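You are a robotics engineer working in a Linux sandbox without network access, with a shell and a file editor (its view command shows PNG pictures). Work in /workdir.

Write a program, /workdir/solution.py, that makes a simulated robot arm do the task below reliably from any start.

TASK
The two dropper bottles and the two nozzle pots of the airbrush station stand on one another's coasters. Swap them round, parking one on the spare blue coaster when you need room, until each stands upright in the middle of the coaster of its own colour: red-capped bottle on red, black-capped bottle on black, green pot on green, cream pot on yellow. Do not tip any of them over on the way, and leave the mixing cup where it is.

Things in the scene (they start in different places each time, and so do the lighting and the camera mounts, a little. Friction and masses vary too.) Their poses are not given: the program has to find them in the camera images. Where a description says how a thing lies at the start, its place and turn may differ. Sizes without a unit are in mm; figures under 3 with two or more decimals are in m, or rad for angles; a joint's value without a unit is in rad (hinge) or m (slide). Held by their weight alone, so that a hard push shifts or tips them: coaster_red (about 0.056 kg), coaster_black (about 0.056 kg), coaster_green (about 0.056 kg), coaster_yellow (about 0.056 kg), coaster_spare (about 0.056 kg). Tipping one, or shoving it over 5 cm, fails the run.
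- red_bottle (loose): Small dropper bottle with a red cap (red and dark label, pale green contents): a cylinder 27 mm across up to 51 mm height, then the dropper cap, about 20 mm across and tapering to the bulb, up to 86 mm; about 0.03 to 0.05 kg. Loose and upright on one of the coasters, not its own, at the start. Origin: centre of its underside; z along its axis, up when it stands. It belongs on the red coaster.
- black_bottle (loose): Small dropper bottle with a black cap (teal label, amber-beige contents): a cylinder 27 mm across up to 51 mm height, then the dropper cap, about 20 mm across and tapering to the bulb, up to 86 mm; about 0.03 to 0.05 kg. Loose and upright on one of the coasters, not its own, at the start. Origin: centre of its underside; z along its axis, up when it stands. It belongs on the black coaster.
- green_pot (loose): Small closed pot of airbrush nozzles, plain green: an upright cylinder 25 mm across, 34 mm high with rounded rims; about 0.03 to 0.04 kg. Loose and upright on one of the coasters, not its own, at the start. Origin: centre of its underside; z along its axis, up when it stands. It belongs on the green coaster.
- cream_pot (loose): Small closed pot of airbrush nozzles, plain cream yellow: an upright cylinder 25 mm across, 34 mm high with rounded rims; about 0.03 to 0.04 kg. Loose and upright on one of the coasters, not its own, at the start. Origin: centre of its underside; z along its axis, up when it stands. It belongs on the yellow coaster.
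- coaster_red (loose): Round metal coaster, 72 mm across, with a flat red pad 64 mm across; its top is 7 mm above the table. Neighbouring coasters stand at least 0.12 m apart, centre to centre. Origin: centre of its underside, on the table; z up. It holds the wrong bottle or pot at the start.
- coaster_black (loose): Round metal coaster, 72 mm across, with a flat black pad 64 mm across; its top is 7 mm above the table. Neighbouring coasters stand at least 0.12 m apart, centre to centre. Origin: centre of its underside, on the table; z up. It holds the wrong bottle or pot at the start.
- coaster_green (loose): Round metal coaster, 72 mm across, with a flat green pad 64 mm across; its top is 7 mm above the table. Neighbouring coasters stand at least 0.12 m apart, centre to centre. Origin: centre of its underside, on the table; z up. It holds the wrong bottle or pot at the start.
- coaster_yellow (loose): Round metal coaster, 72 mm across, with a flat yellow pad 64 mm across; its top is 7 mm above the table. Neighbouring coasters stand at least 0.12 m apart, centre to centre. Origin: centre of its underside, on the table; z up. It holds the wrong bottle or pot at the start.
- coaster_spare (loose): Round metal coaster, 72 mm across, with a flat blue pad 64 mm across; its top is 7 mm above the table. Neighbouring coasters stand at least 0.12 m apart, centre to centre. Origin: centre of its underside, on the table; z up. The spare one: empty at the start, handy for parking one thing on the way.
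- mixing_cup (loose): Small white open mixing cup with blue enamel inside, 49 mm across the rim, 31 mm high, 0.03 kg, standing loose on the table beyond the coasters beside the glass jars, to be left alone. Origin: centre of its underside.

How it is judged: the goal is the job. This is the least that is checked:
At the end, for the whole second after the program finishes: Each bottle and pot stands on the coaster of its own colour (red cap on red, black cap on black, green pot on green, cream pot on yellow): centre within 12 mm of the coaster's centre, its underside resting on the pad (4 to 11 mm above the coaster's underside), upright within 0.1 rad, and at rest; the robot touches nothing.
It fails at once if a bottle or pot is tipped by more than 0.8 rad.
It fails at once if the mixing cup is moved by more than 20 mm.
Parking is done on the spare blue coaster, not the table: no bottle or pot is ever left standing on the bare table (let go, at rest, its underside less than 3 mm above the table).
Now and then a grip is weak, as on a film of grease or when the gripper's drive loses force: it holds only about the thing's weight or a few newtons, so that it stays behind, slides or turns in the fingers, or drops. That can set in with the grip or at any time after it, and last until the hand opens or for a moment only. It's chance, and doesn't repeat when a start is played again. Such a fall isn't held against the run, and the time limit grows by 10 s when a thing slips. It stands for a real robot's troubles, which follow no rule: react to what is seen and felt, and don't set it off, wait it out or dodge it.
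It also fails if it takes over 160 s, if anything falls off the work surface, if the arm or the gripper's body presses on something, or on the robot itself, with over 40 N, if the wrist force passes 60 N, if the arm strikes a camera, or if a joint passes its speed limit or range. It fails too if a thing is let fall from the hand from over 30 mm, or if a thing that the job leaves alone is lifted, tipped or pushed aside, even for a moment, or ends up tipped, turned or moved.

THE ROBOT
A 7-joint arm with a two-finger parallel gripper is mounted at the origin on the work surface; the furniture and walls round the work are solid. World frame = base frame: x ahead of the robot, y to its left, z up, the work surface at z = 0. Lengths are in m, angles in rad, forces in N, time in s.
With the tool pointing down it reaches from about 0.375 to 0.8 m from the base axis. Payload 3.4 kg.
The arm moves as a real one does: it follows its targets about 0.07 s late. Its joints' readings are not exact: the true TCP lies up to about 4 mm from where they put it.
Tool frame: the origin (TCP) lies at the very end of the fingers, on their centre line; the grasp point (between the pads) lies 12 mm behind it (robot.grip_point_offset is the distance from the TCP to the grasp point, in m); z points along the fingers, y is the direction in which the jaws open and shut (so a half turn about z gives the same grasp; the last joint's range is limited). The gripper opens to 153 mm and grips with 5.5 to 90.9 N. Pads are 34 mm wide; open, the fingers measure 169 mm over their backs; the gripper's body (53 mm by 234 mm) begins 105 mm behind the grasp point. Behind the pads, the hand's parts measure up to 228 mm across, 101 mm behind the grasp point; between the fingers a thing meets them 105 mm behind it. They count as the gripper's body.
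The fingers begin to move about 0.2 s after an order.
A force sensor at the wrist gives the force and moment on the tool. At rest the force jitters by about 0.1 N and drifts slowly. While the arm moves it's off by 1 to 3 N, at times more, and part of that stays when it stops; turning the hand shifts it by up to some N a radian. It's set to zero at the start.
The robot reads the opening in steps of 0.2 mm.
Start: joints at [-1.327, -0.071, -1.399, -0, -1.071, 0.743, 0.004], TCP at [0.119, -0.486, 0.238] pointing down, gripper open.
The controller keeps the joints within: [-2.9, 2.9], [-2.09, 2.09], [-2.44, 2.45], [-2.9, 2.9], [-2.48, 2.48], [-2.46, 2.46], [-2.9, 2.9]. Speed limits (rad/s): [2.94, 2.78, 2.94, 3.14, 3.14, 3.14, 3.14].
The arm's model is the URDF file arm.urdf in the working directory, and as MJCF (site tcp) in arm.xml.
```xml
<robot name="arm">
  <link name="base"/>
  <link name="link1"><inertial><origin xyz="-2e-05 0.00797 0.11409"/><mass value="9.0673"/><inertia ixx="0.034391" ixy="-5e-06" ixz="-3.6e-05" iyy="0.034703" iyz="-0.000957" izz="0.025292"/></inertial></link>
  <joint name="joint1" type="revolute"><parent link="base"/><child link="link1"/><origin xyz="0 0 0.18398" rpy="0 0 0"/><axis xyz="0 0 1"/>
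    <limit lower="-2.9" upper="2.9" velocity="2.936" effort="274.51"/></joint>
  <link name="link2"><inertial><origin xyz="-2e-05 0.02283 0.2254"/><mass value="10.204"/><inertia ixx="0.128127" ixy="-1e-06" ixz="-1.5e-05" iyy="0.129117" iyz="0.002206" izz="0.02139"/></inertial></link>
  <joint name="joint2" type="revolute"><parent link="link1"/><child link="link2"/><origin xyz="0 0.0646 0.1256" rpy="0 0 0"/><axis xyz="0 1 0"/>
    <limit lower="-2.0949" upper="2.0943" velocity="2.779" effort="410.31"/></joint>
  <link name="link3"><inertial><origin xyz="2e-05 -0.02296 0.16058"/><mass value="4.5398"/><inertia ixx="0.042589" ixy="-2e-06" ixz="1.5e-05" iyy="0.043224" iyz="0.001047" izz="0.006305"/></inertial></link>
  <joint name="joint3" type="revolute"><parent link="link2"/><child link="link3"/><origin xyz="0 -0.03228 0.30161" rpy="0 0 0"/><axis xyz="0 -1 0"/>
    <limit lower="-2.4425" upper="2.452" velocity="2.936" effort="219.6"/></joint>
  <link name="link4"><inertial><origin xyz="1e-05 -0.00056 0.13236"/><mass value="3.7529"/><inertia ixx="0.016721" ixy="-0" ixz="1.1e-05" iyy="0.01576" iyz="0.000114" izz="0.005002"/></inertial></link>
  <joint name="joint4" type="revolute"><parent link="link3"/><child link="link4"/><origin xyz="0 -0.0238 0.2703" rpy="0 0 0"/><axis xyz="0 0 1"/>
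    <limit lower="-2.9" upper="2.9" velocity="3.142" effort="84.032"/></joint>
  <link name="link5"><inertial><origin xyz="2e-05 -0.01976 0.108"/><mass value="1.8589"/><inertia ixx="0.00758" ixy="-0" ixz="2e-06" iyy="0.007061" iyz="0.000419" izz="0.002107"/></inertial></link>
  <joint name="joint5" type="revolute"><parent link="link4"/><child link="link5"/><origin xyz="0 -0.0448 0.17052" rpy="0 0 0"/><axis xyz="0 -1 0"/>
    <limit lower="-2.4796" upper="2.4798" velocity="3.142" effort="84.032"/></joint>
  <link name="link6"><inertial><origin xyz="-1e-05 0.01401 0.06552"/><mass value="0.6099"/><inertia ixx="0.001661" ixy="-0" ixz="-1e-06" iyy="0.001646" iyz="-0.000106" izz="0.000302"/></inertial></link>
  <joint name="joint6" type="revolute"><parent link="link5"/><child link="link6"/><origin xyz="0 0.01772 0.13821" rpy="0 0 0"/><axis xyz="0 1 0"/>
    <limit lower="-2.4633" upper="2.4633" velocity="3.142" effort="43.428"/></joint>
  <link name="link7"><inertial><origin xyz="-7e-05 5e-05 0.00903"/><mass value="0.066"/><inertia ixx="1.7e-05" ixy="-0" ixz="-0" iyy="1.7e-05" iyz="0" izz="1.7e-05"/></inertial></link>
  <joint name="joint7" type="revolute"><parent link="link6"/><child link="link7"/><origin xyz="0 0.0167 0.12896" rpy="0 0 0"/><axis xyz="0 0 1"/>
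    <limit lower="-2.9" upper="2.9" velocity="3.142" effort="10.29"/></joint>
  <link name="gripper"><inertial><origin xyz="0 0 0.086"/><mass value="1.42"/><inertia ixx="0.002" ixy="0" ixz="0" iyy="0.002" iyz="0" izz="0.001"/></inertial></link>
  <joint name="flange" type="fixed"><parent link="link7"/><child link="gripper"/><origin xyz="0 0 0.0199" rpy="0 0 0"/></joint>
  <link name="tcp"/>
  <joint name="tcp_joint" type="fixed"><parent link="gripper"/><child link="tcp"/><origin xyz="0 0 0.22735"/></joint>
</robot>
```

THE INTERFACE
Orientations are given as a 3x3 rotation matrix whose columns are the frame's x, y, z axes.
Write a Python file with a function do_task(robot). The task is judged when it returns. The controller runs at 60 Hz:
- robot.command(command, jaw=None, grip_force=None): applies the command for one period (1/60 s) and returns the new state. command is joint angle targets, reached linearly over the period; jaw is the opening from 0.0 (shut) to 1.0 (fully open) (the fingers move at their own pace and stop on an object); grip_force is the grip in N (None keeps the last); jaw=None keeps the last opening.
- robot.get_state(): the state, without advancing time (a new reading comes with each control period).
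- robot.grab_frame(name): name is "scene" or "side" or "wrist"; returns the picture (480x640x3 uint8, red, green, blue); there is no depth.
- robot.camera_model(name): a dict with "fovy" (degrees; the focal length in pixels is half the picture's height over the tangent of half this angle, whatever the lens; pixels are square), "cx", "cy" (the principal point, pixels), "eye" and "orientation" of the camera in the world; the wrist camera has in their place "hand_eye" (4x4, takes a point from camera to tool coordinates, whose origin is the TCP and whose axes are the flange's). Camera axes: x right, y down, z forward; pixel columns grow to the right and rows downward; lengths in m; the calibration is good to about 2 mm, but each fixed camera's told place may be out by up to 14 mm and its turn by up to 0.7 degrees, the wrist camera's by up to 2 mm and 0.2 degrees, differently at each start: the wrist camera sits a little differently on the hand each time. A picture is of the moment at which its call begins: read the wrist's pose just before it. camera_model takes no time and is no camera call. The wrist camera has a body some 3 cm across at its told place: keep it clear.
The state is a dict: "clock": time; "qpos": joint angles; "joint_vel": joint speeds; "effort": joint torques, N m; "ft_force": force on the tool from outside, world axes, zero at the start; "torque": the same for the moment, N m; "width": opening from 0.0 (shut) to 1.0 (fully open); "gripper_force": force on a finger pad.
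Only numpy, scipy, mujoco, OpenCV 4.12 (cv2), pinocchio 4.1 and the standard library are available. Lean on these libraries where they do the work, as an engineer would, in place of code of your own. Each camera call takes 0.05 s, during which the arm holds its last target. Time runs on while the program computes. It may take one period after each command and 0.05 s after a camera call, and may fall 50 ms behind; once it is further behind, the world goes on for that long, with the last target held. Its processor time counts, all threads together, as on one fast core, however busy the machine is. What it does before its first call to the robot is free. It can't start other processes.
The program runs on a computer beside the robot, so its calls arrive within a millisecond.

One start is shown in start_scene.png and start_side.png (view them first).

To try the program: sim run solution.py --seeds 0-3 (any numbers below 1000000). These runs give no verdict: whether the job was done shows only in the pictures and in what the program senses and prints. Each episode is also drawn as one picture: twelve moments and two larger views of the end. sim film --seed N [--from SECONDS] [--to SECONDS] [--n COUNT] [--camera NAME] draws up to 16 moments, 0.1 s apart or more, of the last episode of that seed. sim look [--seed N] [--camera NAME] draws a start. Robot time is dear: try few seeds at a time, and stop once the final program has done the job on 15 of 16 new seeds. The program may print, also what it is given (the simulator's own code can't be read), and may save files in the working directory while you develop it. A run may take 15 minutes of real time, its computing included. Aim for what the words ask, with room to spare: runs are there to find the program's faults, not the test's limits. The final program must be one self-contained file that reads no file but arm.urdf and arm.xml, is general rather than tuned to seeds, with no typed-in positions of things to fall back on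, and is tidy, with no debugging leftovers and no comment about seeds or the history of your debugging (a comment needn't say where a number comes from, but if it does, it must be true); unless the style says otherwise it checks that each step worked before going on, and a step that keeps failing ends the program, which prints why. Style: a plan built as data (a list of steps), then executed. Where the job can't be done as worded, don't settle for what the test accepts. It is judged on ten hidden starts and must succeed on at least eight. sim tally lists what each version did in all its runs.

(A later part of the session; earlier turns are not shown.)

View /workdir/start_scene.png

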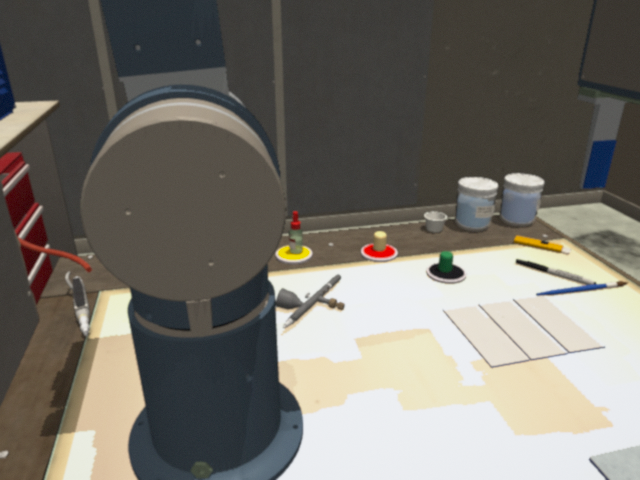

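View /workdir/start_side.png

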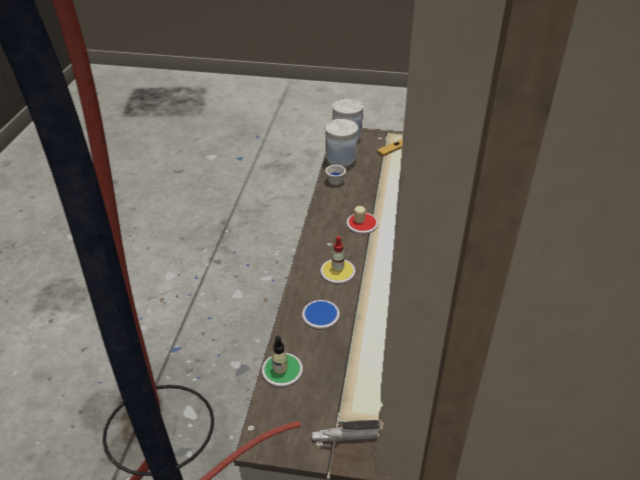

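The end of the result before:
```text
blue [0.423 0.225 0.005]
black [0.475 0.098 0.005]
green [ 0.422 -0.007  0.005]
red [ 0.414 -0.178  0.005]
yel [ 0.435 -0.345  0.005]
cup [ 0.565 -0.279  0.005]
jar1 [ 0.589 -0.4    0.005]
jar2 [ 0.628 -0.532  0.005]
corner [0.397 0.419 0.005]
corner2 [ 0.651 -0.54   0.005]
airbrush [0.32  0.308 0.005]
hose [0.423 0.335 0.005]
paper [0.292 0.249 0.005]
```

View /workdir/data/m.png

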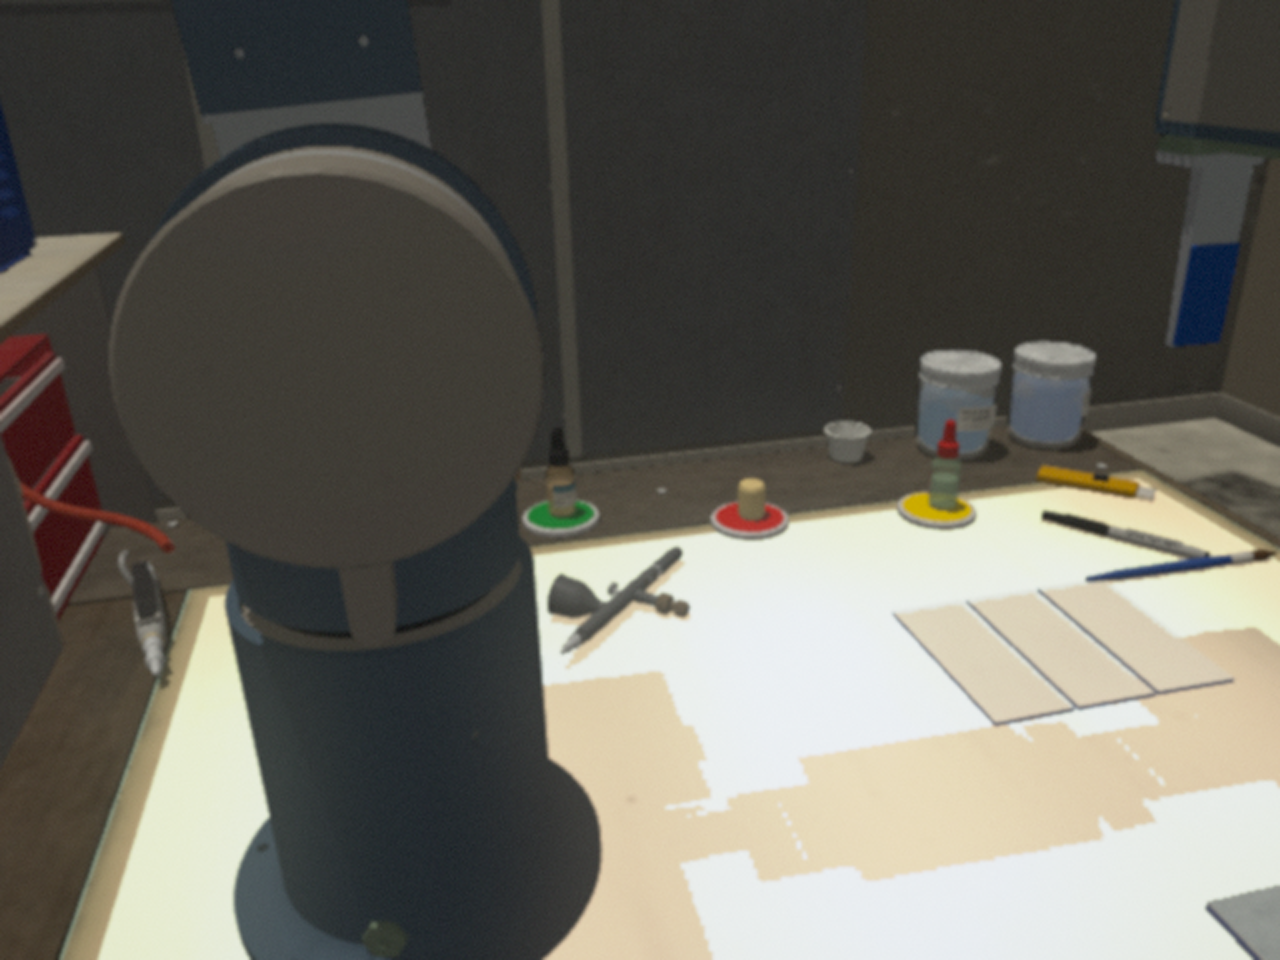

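```bash
cd /workdir; cat > dev/probe1.py <<'E'
import numpy as np, cv2, mujoco, pickle, time
from scipy.spatial.transform import Rotation as Rot
M=mujoco.MjModel.from_xml_path('arm.xml'); D=mujoco.MjData(M)
def fk(q):
    D.qpos[:]=q; mujoco.mj_kinematics(M,D); return D.site_xpos[0].copy(), D.site_xmat[0].reshape(3,3).copy()
REST=np.array([0,-0.07,-1.4,0,-1.07,0.74,0])
def ik(p,R,q):
    q=q.copy();J=np.zeros((6,7))
    for i in range(3):
        pp,RR=fk(q); mujoco.mj_comPos(M,D); mujoco.mj_jacSite(M,D,J[:3],J[3:],0)
        e=np.r_[p-pp,Rot.from_matrix(R@RR.T).as_rotvec()]
        Ji=J.T@np.linalg.inv(J@J.T+1e-6*np.eye(6))
        d=REST-q; d[[0,6]]=0
        q+=Ji@e+(0.02*(np.eye(7)-Ji@J)@d if i==0 else 0)
    return q
def down(yaw):
    c,s=np.cos(yaw),np.sin(yaw); return np.array([[-c,-s,0],[-s,c,0],[0,0,-1.]])
def do_task(robot):
    np.set_printoptions(precision=3,suppress=True)
    q=robot.get_state()['qpos'].copy(); rec=[]
    p,R=fk(q); print(p,R)
    cur=np.array([np.hypot(*p[:2]),np.arctan2(p[1],p[0]),p[2],np.arctan2(-R[1,0],-R[0,0])])
    def go(t,T):
        nonlocal q,cur
        n=int(T*60);t=np.array(t)
        for i in range(1,n+1):
            s=i/n;s=s**3*(10-15*s+6*s*s);c=cur+(t-cur)*s
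            q=ik(np.array([c[0]*np.cos(c[1]),c[0]*np.sin(c[1]),c[2]]),down(c[3]),q); robot.command(q,jaw=1.0)
        cur=t
        for i in range(18): st=robot.command(q)
        im=robot.grab_frame('wrist'); rec.append((st['qpos'].copy(),im)); print(st['clock'],st['qpos'],fk(st['qpos'])[0]-fk(q)[0],st['ft_force'])
    go([0.52,-0.62,0.24,-0.62],1.6)
    go([0.46,-0.2,0.24,-0.2],1.2)
    sc=robot.grab_frame('scene');sd=robot.grab_frame('side')
    go([0.45,0.25,0.24,0.1],1.2)
    go([0.45,0.0,0.13,0.0],1.2)
    sc=robot.grab_frame('scene');sd=robot.grab_frame('side')
    pickle.dump(dict(rec=rec,cams={n:robot.camera_model(n) for n in('wrist','scene','side')},scene=sc,side=sd),open(f'data/s_{int(time.time()*1000)}.pkl','wb'))
E
sim run dev/probe1.py --seeds 0-3; ls data pics; python -c "
import pickle,glob,cv2,numpy as np
for k,f in enumerate(sorted(glob.glob('data/s_*.pkl'))):
    d=pickle.load(open(f,'rb'));ims=[r[1] for r in d['rec']]+[d['scene'],d['side']]
    cv2.imwrite(f'data/m{k}.png',np.vstack([np.hstack(ims[:3]),np.hstack(ims[3:])])[...,::-1]); print(d['cams']['wrist'])
"
```

```text
seed 0: ran (8.19 s, 0.09 s of it while the program computed)
  peaks (forces smoothed over 0.04 s; joint_speed as a share of its limit): {'wrist_N': 1.43, 'joint_speed': 0.29}
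  printed:
    [ 0.119 -0.486  0.238] [[-0.238  0.971 -0.   ]
     [ 0.971  0.238  0.001]
     [ 0.001  0.    -1.   ]]
    1.9 [-0.618 -0.014 -1.345 -0.    -1.044  0.766  0.004] [-0.001 -0.001  0.   ] [-2.103 -0.051 -0.22 ]
    3.5417 [-0.198 -0.184 -1.491  0.    -1.128  0.708  0.004] [-0.    -0.001 -0.   ] [-3.455 -1.242  0.01 ]
    5.1917 [ 0.252 -0.213 -1.513 -0.    -1.142  0.699  0.154] [ 0.    -0.001 -0.   ] [-3.742 -2.196 -0.072]
    6.7417 [ 0.005 -0.201 -1.725  0.    -1.086  0.531  0.004] [0. 0. 0.] [-3.688 -1.528  0.02 ]
seed 1: ran (8.18 s, 0.08 s of it while the program computed)
  peaks (forces smoothed over 0.04 s; joint_speed as a share of its limit): {'wrist_N': 1.43, 'joint_speed': 0.29}
  printed:
    [ 0.119 -0.486  0.238] [[-0.238  0.971 -0.   ]
     [ 0.971  0.238  0.001]
     [ 0.001  0.    -1.   ]]
    1.9 [-0.618 -0.014 -1.345 -0.    -1.044  0.766  0.004] [-0.001 -0.001  0.   ] [ 1.053  1.351 -0.022]
    3.5333 [-0.198 -0.184 -1.491  0.    -1.128  0.707  0.004] [-0.    -0.001 -0.   ] [0.774 2.364 0.166]
    5.1833 [ 0.252 -0.213 -1.513 -0.    -1.142  0.699  0.154] [ 0.    -0.001 -0.   ] [0.668 2.978 0.352]
    6.7333 [ 0.005 -0.201 -1.725  0.    -1.086  0.531  0.004] [0. 0. 0.] [0.667 2.758 0.118]
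seed 2: ran (8.21 s, 0.11 s of it while the program computed)
  peaks (forces smoothed over 0.04 s; joint_speed as a share of its limit): {'wrist_N': 1.43, 'joint_speed': 0.29}
  printed:
    [ 0.119 -0.486  0.238] [[-0.238  0.971 -0.   ]
     [ 0.971  0.238  0.001]
     [ 0.001  0.    -1.   ]]
    1.9 [-0.618 -0.014 -1.345 -0.    -1.044  0.766  0.004] [-0.001 -0.001  0.   ] [-0.02   0.418 -0.079]
    3.5583 [-0.198 -0.184 -1.491  0.    -1.128  0.707  0.004] [-0.    -0.001 -0.   ] [ 0.081  0.398 -0.025]
    5.2083 [ 0.252 -0.213 -1.513 -0.    -1.142  0.699  0.154] [ 0.    -0.001 -0.   ] [-0.223  0.713  0.171]
    6.7583 [ 0.005 -0.201 -1.725  0.    -1.086  0.531  0.004] [0. 0. 0.] [-0.257  0.824 -0.176]
seed 3: ran (8.19 s, 0.09 s of it while the program computed)
  peaks (forces smoothed over 0.04 s; joint_speed as a share of its limit): {'wrist_N': 1.43, 'joint_speed': 0.29}
  printed:
    [ 0.119 -0.486  0.238] [[-0.238  0.971 -0.   ]
     [ 0.971  0.238  0.001]
     [ 0.001  0.    -1.   ]]
    1.9 [-0.618 -0.014 -1.345 -0.    -1.044  0.766  0.004] [-0.001 -0.001  0.   ] [-0.717 -0.215 -0.079]
    3.5417 [-0.198 -0.184 -1.491  0.    -1.128  0.707  0.004] [-0.    -0.001 -0.   ] [-0.854  0.21  -0.22 ]
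    5.1917 [ 0.252 -0.213 -1.513 -0.    -1.142  0.699  0.154] [ 0.    -0.001 -0.   ] [-0.656 -0.053 -0.228]
    6.7417 [ 0.005 -0.201 -1.725  0.    -1.086  0.531  0.004] [0. 0. 0.] [-0.869  0.127 -0.014]
seed 0 drawn, picture: /workdir/pics/film_5_0.png
seed 1 drawn, picture: /workdir/pics/film_5_1.png
seed 2 drawn, picture: /workdir/pics/film_5_2.png
seed 3 drawn, picture: /workdir/pics/film_5_3.png
4 run
data:
m.png
p0_scene.png
p0_side.png
p0_wrist.png
s_1799217901850.pkl
s_1799217902348.pkl
s_1799217902764.pkl
s_1799217905277.pkl

pics:
film_5_0.png
film_5_1.png
film_5_2.png
film_5_3.png
look_1.png
look_2.png
look_3.png
look_4.png
look_5.png
look_6.png
look_7.png
{'fovy': 57.19343216123243, 'cx': 314.47092302037385, 'cy': 242.0657008443745, 'hand_eye': array([[-7.15633699e-04,  9.69566054e-01,  2.44828826e-01,
        -8.00396571e-02],
       [-9.99999274e-01, -4.56449626e-04, -1.11537159e-03,
        -2.21501306e-02],
       [-9.69674402e-04, -2.44829446e-01,  9.69565677e-01,
        -2.07827409e-01],
       [ 0.00000000e+00,  0.00000000e+00,  0.00000000e+00,
         1.00000000e+00]])}
{'fovy': 57.19343216123243, 'cx': 314.47092302037385, 'cy': 242.0657008443745, 'hand_eye': array([[-7.15633699e-04,  9.69566054e-01,  2.44828826e-01,
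        -8.00384065e-02],
       [-9.99999274e-01, -4.56449626e-04, -1.11537159e-03,
        -2.21504849e-02],
       [-9.69674402e-04, -2.44829446e-01,  9.69565677e-01,
        -2.07826248e-01],
       [ 0.00000000e+00,  0.00000000e+00,  0.00000000e+00,
         1.00000000e+00]])}
{'fovy': 57.19343216123243, 'cx': 314.47092302037385, 'cy': 242.0657008443745, 'hand_eye': array([[-7.15633699e-04,  9.69566054e-01,  2.44828826e-01,
        -8.00425095e-02],
       [-9.99999274e-01, -4.56449626e-04, -1.11537159e-03,
        -2.21516197e-02],
       [-9.69674402e-04, -2.44829446e-01,  9.69565677e-01,
        -2.07822821e-01],
       [ 0.00000000e+00,  0.00000000e+00,  0.00000000e+00,
         1.00000000e+00]])}
{'fovy': 57.19343216123243, 'cx': 314.47092302037385, 'cy': 242.0657008443745, 'hand_eye': array([[-7.15633699e-04,  9.69566054e-01,  2.44828826e-01,
        -8.00384989e-02],
       [-9.99999274e-01, -4.56449626e-04, -1.11537159e-03,
        -2.21495260e-02],
       [-9.69674402e-04, -2.44829446e-01,  9.69565677e-01,
        -2.07829253e-01],
       [ 0.00000000e+00,  0.00000000e+00,  0.00000000e+00,
         1.00000000e+00]])}
```

View /workdir/data/m0.png

View /workdir/data/m3.png

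View /workdir/pics/film_5_1.png

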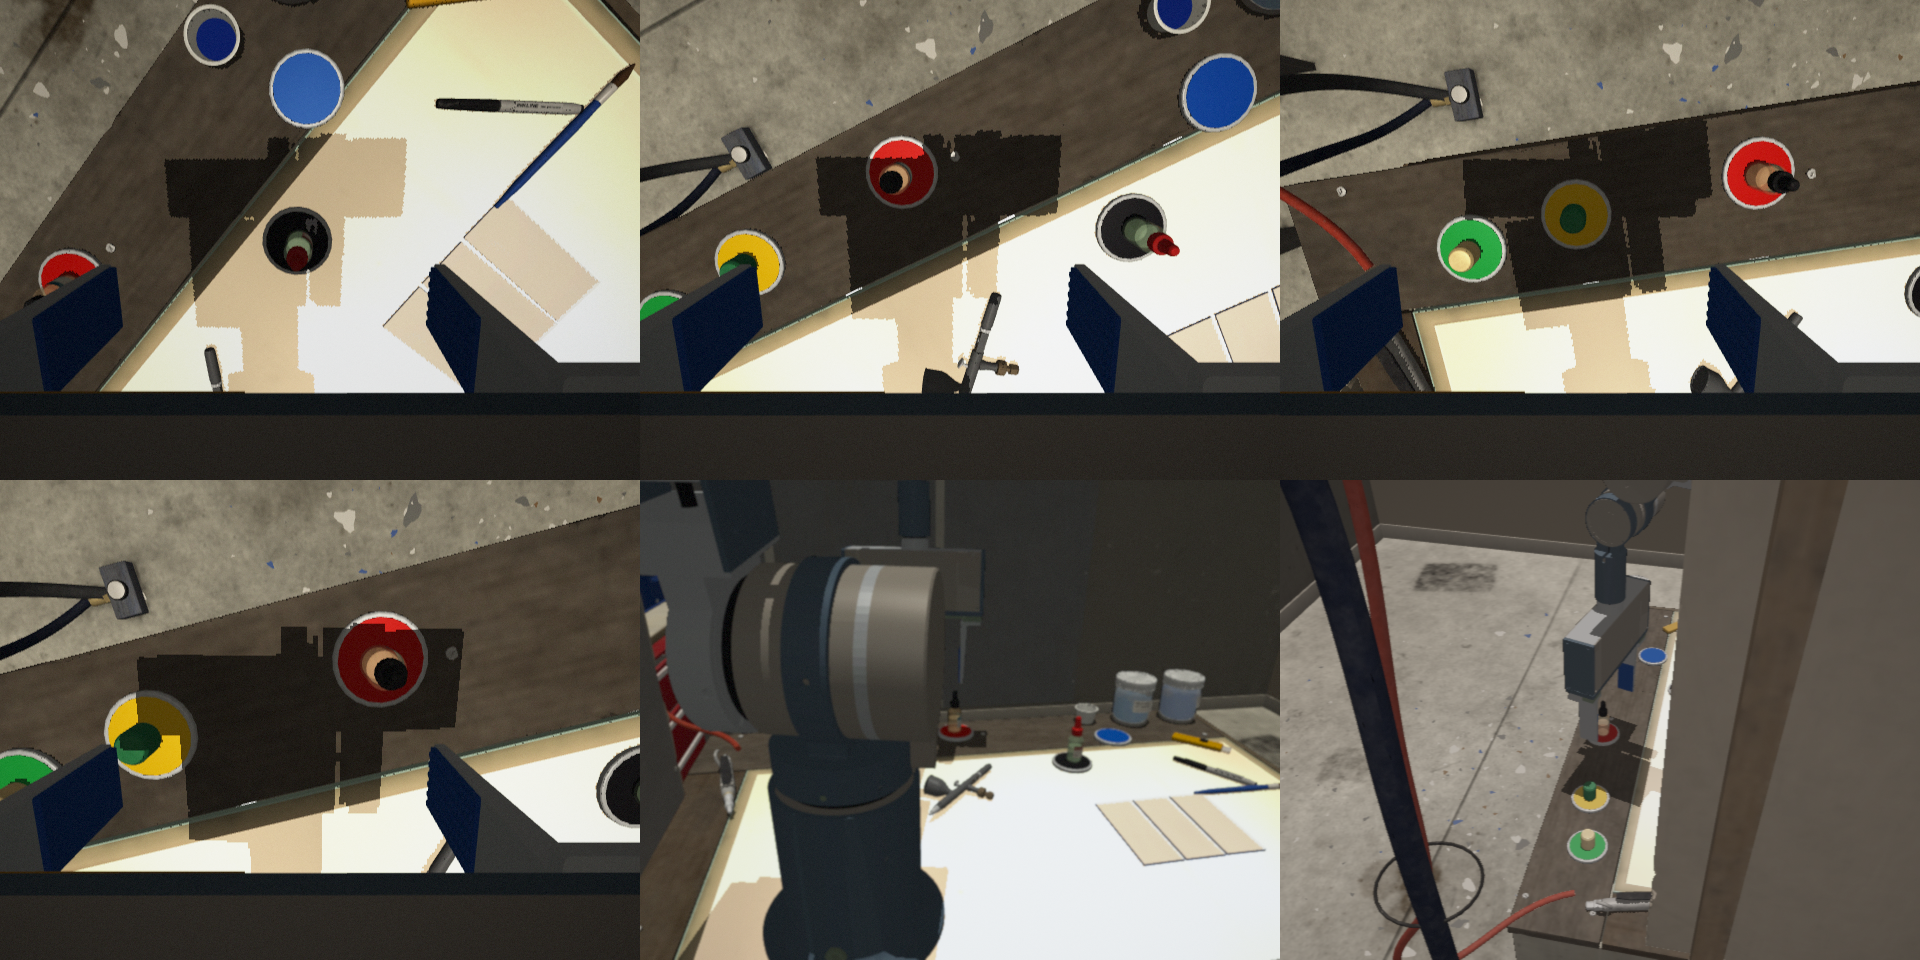

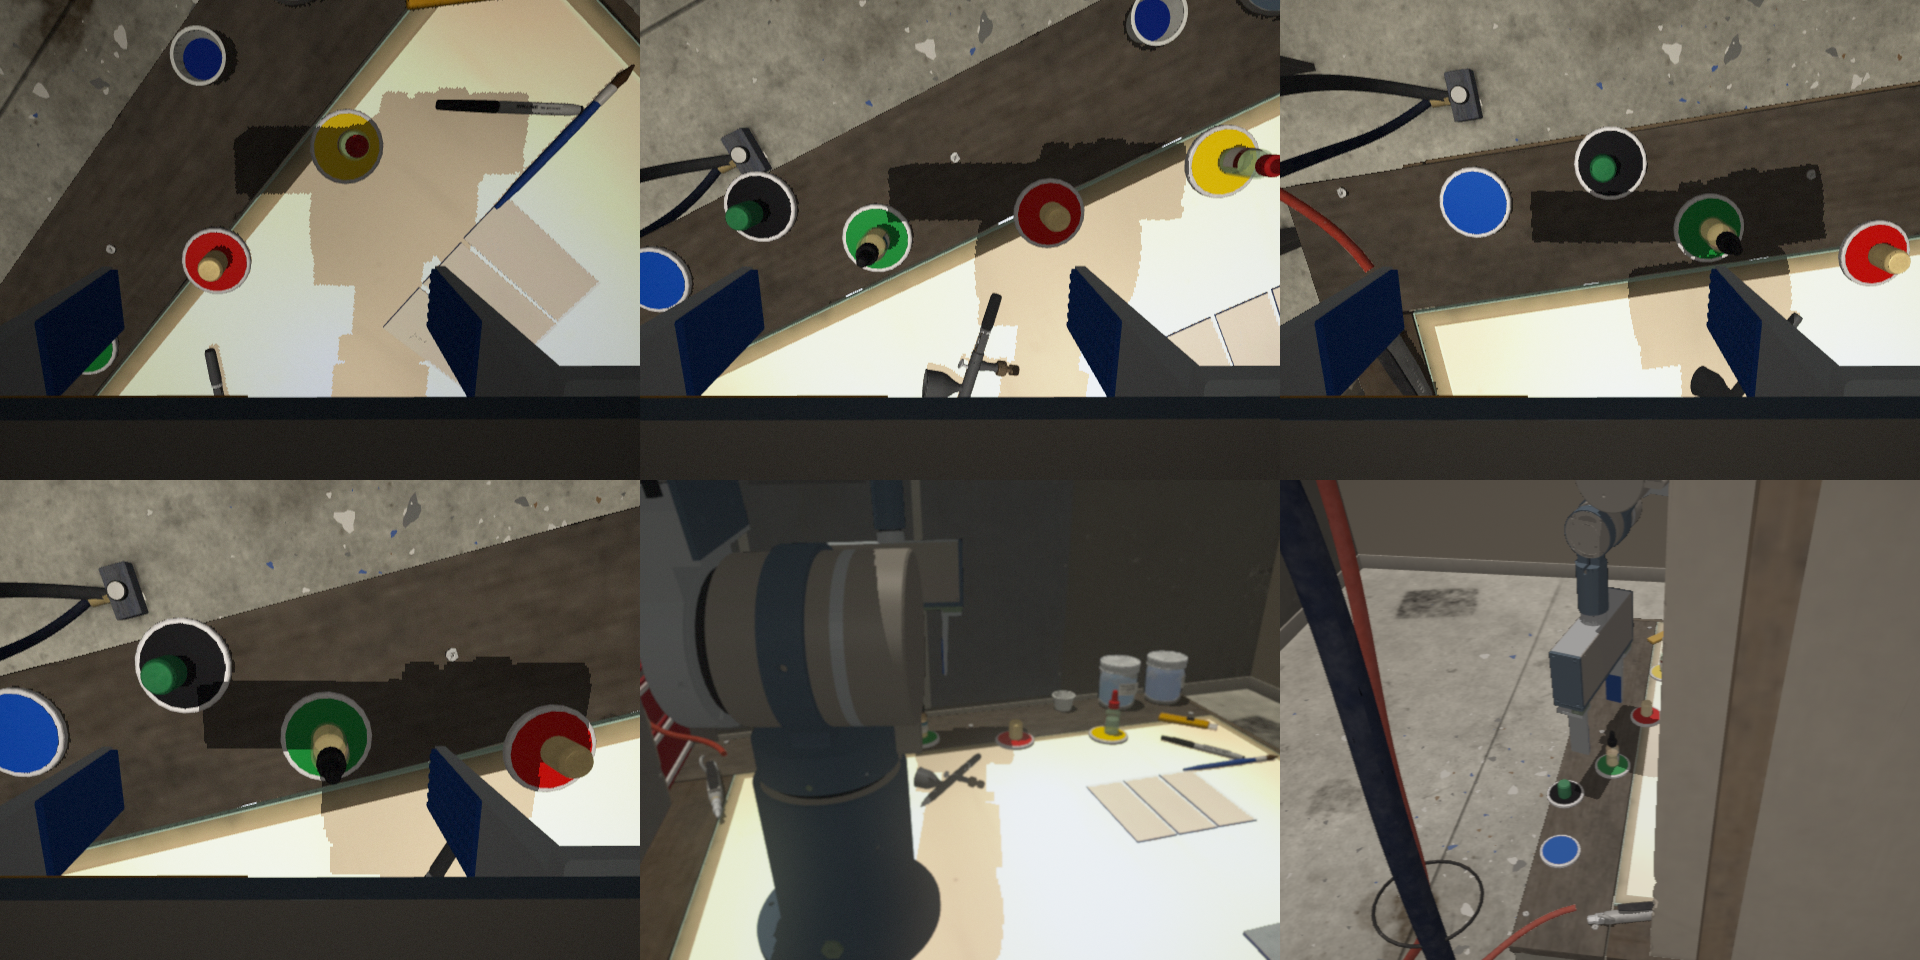

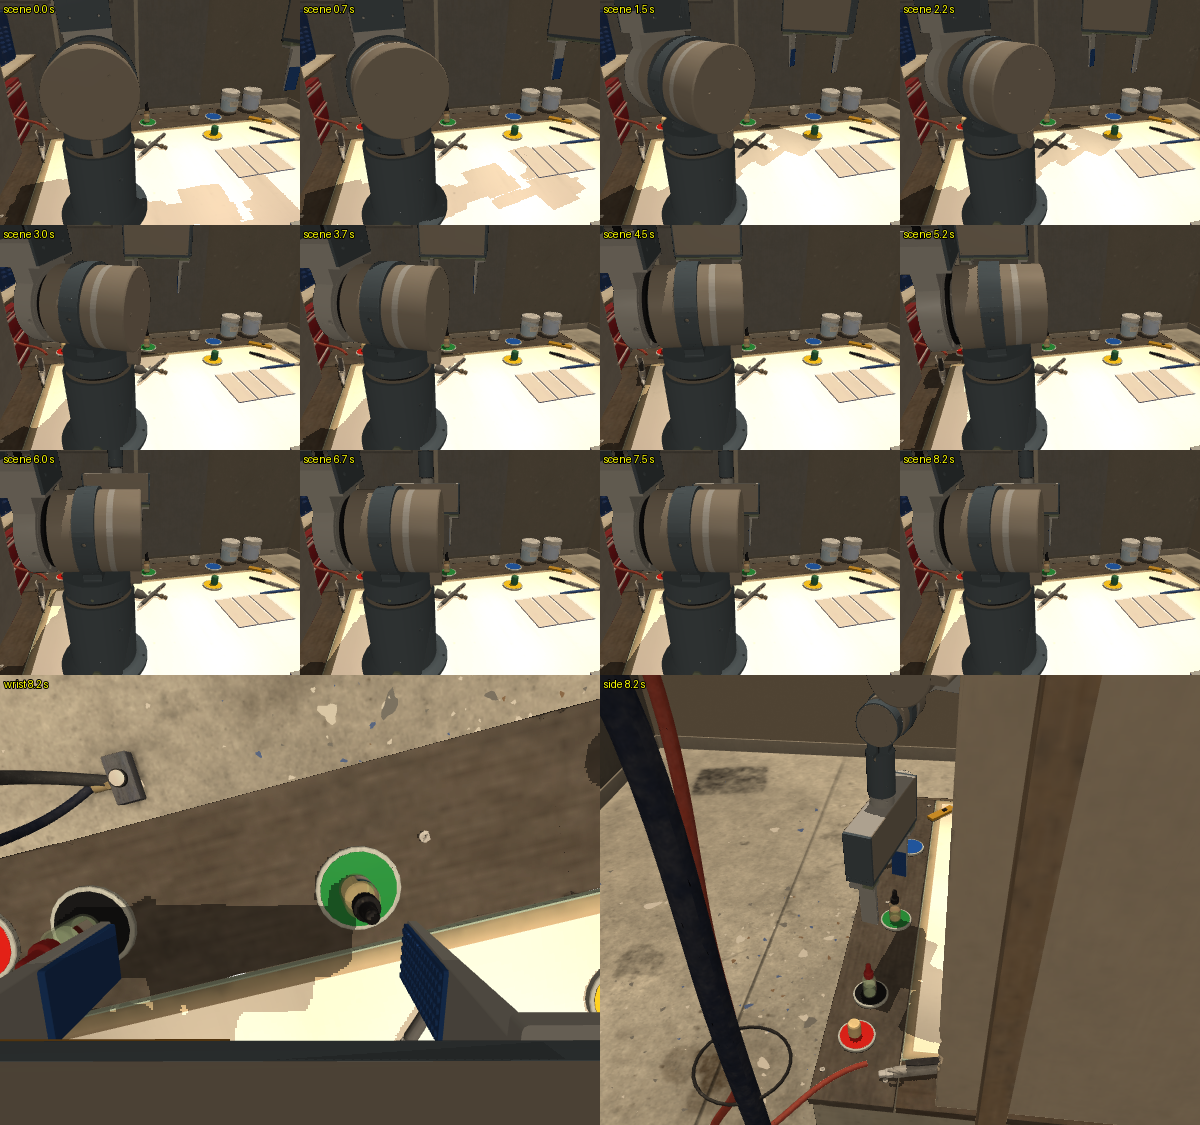

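```bash
cd /workdir; cat > dev/common.py <<'E'
import numpy as np, cv2, pickle, glob, sys
sys.path.insert(0,'/workdir/dev')
from probe1 import fk
def views(f):
    d=pickle.load(open(f,'rb')); c=d['cams']['wrist']; out=[]
    fo=240/np.tan(np.radians(c['fovy'])/2); K=np.array([[fo,0,c['cx']],[0,fo,c['cy']],[0,0,1]])
    for q,im in d['rec']:
        p,R=fk(q); T=np.eye(4);T[:3,:3]=R;T[:3,3]=p; T=T@c['hand_eye']
        out.append((im,K@np.linalg.inv(T)[:3],T))
    return out
E
cat > dev/t1.py <<'E'
from common import *
rows=[];crops=[]
for f in sorted(glob.glob('data/s_*.pkl')):
    for im,P,T in views(f):
        s=0.001; A=np.array([[0,-s,0.7],[-s,0,0.4],[0,0,0.007],[0,0,1]]); H=P@A
        top=cv2.warpPerspective(im,H,(950,480),flags=cv2.WARP_INVERSE_MAP|cv2.INTER_LINEAR)
        g=np.log(top.min(2).astype(np.float32)+8); sc=np.zeros_like(g)
        for a in np.arange(32)*np.pi/16:
            u=np.array([np.cos(a),np.sin(a)])
            sh=lambda r:np.roll(g,tuple(-np.round(u*r).astype(int)),(0,1))
            sc+=np.clip((sh(34)-sh(29))/0.5,0,1)/32
        res=[]
        for k in range(6):
            _,m,_,l=cv2.minMaxLoc(sc); cv2.circle(sc,l,40,0,-1)
            c=A@[l[0],l[1],1]; res.append(f'{m:.2f}({c[0]:.3f},{c[1]:.3f})')
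            if m>.7:
                u=P@c;u=u[:2]/u[2]; crops.append(cv2.resize(cv2.getRectSubPix(im,(128,128),tuple(u)),None,fx=2,fy=2,interpolation=cv2.INTER_CUBIC))
        print(*res)
    print()
crops+= [crops[0]*0]*(-len(crops)%8)
cv2.imwrite('data/m.png',np.vstack([np.hstack(crops[i:i+8]) for i in range(0,len(crops),8)])[...,::-1])
E
python dev/t1.py; for g in osmesa egl; do MUJOCO_GL=$g python -c "
import mujoco;m=mujoco.MjModel.from_xml_path('arm.xml');r=mujoco.Renderer(m);print('ok')" 2>&1 | tail -1; done
```

View /workdir/data/m.png

```text
1.00(0.512,-0.383) 1.00(0.394,-0.289) 0.63(0.500,-0.069) 0.57(0.458,-0.063) 0.56(0.463,-0.022) 0.50(0.498,-0.239)
1.00(0.510,-0.384) 1.00(0.496,-0.071) 0.95(0.392,-0.287) 0.88(0.438,0.108) 0.62(0.386,0.140) 0.59(0.491,-0.016)
1.00(0.493,-0.072) 1.00(0.436,0.107) 1.00(0.386,0.211) 0.59(0.345,-0.072) 0.58(0.304,0.313) 0.56(0.451,0.191)
1.00(0.496,-0.070) 0.96(0.435,0.109) 0.58(0.367,0.178) 0.55(0.470,-0.102) 0.54(0.469,0.085) 0.51(0.363,-0.156)

1.00(0.530,-0.353) 1.00(0.363,-0.317) 0.64(0.458,-0.068) 0.55(0.449,-0.008) 0.50(0.428,-0.129) 0.49(0.577,-0.259)
1.00(0.527,-0.353) 1.00(0.458,-0.070) 0.96(0.359,-0.319) 0.63(0.384,0.145) 0.59(0.423,0.155) 0.54(0.351,0.190)
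1.00(0.419,0.156) 1.00(0.406,0.259) 0.95(0.454,-0.072) 0.61(0.303,0.316) 0.52(0.278,0.353) 0.52(0.392,0.094)
1.00(0.456,-0.070) 0.75(0.423,0.155) 0.55(0.363,0.180) 0.44(0.404,-0.037) 0.42(0.392,0.095) 0.40(0.360,-0.154)

1.00(0.498,-0.391) 1.00(0.457,-0.231) 0.60(0.455,-0.062) 0.52(0.562,-0.331) 0.50(0.444,-0.011) 0.47(0.234,-0.380)
1.00(0.466,-0.052) 1.00(0.456,-0.233) 0.98(0.494,-0.392) 0.94(0.477,0.071) 0.62(0.385,0.140) 0.62(0.351,0.184)
1.00(0.477,0.072) 1.00(0.463,-0.052) 1.00(0.391,0.215) 0.65(0.302,0.311) 0.65(0.454,-0.229) 0.63(0.342,-0.073)
1.00(0.478,0.072) 1.00(0.465,-0.052) 0.88(0.455,-0.231) 0.60(0.369,0.173) 0.51(0.440,-0.165) 0.49(0.356,-0.160)

1.00(0.446,-0.384) 1.00(0.429,-0.207) 0.61(0.458,-0.064) 0.55(0.438,-0.029) 0.52(0.473,-0.307) 0.51(0.594,-0.330)
1.00(0.427,-0.207) 0.98(0.434,-0.029) 0.94(0.492,0.080) 0.91(0.443,-0.386) 0.66(0.440,0.212) 0.57(0.382,0.140)
1.00(0.490,0.078) 1.00(0.438,0.209) 0.97(0.433,-0.030) 0.93(0.423,-0.210) 0.58(0.301,0.314) 0.57(0.343,-0.074)
1.00(0.491,0.078) 0.97(0.433,-0.030) 0.96(0.423,-0.210) 0.66(0.438,0.209) 0.60(0.365,0.177) 0.53(0.455,0.032)

AttributeError: 'NoneType' object has no attribute 'glGetError'
AttributeError: 'NoneType' object has no attribute 'eglQueryString'
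```

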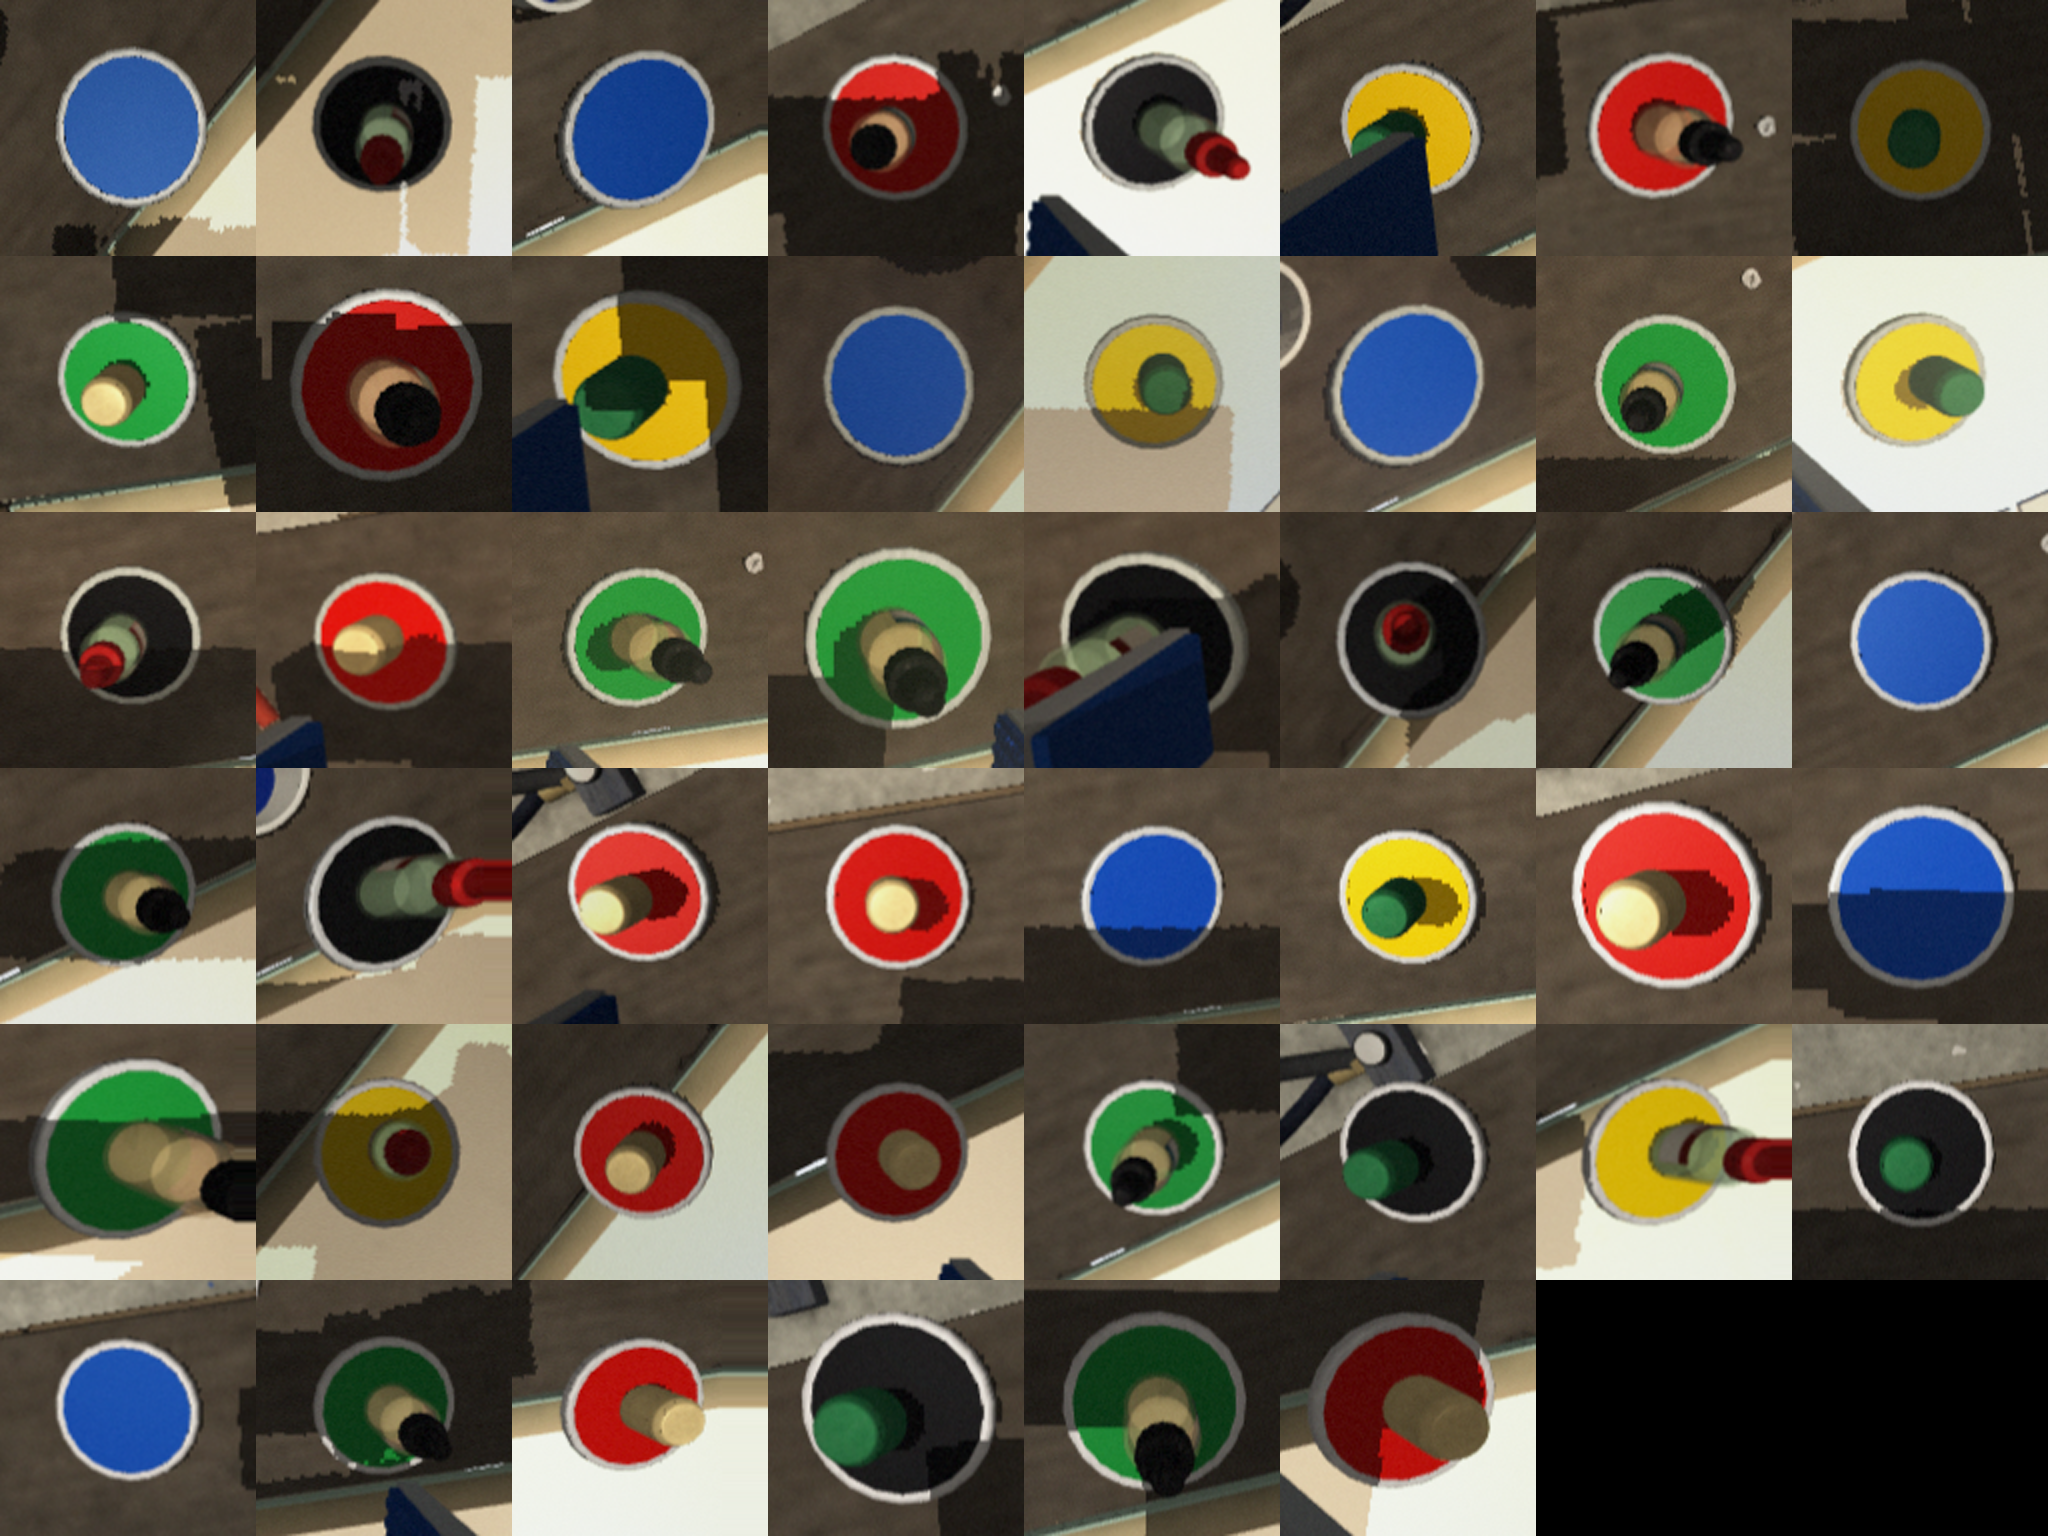

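```bash
cd /workdir; cat > dev/t2.py <<'E'
from common import *
from scipy.optimize import least_squares
from scipy.ndimage import map_coordinates
np.set_printoptions(precision=4,suppress=True)
maps=[]
for f in sorted(glob.glob('data/s_*.pkl')):
    obs=[];cs=[];V=views(f);tops=[]
    c=pickle.load(open(f,'rb'))['cams']['wrist'];fo=240/np.tan(np.radians(c['fovy'])/2);cc=np.array([c['cx'],c['cy']])
    for vi,(im,P,T) in enumerate(V):
        s=0.001; A=np.array([[0,-s,0.7],[-s,0,0.4],[0,0,0.007],[0,0,1]]); H=P@A
        top=cv2.warpPerspective(im,H,(950,480),flags=cv2.WARP_INVERSE_MAP|cv2.INTER_LINEAR)
        im2=im.copy();im2[385:]=0;im2[260:,:125]=0;im2[260:,422:]=0
        tops.append(cv2.warpPerspective(im2,H,(950,480),flags=cv2.WARP_INVERSE_MAP|cv2.INTER_LINEAR))
        g=np.log(top.min(2).astype(np.float32)+8); sc=np.zeros_like(g)
        for a in np.arange(32)*np.pi/16:
            u=np.array([np.cos(a),np.sin(a)])
            sh=lambda r:np.roll(g,tuple(-np.round(u*r).astype(int)),(0,1))
            sc+=np.clip((sh(34)-sh(29))/0.5,0,1)/32
        for k in range(5):
            _,m,_,l=cv2.minMaxLoc(sc); cv2.circle(sc,l,40,0,-1)
            if m<.85: break
            w=(A@[l[0],l[1],1])[:2]
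            j=[i for i,x in enumerate(cs) if np.linalg.norm(x-w)<.02]
            if not j: cs.append(w); j=[len(cs)-1]
            a=np.arange(64)*np.pi/32; r=np.arange(26,38,.25)
            X=l[0]+np.cos(a)[:,None]*r;Y=l[1]+np.sin(a)[:,None]*r
            pr=map_coordinates(top.min(2).astype(float),[Y,X],order=1); d=pr[:,6:]-pr[:,:-6]; i=d.argmax(1)+3
            pts=np.c_[X[range(64),i],Y[range(64),i],np.ones(64)]@H.T
            obs.append((vi,j[0],pts[:,:2]/pts[:,2:]))
    def res(x,usek):
        out=[]
        for vi,j,uv in obs:
            T=V[vi][2]; n=(uv-cc)/fo; n=n*(1+usek*x[0]*(n**2).sum(1))[:,None]
            Rr=cv2.Rodrigues(np.r_[x[3:5],0])[0]
            d=np.c_[n,np.ones(len(n))]@(T[:3,:3]@Rr).T; p=T[:3,3]+d*((0.007+x[1]-T[2,3])/d[:,2])[:,None]
            out.append(np.linalg.norm(p[:,:2]-x[5+2*j:7+2*j],axis=1)-x[2])
        return np.concatenate(out)*1000
    for usek in(0,1):
        r=least_squares(res,np.r_[0,0,.032,0,0,np.ravel(cs)],args=(usek,),loss='cauchy',f_scale=.5,x_scale='jac')
        print(usek,r.x[:5],np.median(abs(r.fun)),r.cost)
    print(r.x[5:].reshape(-1,2).T)
    maps.append(np.max(tops,0))
cv2.imwrite('data/m.png',np.vstack([np.hstack(maps[:2]),np.hstack(maps[2:])])[...,::-1])
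E
python dev/t2.py
```

View /workdir/data/m.png

```text
0 [0.     0.0012 0.0318 0.0046 0.0072] 0.2722772855889427 72.66252915207235
1 [-0.0065  0.0006  0.0318  0.0043  0.0083] 0.2672677888007069 71.69824326083753
[[ 0.5101  0.3947  0.4962  0.4366  0.3896]
 [-0.3879 -0.2928 -0.0741  0.103   0.2074]]
0 [0.     0.0019 0.0317 0.0032 0.0087] 0.22202380186868084 43.66144723972882
1 [-0.0115  0.0009  0.0317  0.0034  0.0103] 0.2252349684030014 42.005801136420445
[[ 0.5265  0.3608  0.4567  0.4225  0.4063]
 [-0.3575 -0.3225 -0.0749  0.1501  0.2531]]
0 [0.     0.002  0.0316 0.0002 0.0078] 0.35219884111855126 62.07030409234225
1 [-0.012   0.0009  0.0316  0.0007  0.0093] 0.3323829673530371 58.935372628167045
[[ 0.4939  0.4555  0.4636  0.477   0.3904]
 [-0.3955 -0.2349 -0.0563  0.0668  0.2102]]
0 [0.     0.0016 0.0317 0.0027 0.0087] 0.2431981518216074 76.71259053028557
1 [-0.0078  0.001   0.0317  0.0025  0.0093] 0.23212406636956284 74.29635508597528
[[ 0.4429  0.4254  0.4351  0.4906  0.4377]
 [-0.3885 -0.2118 -0.0344  0.0734  0.2047]]
```

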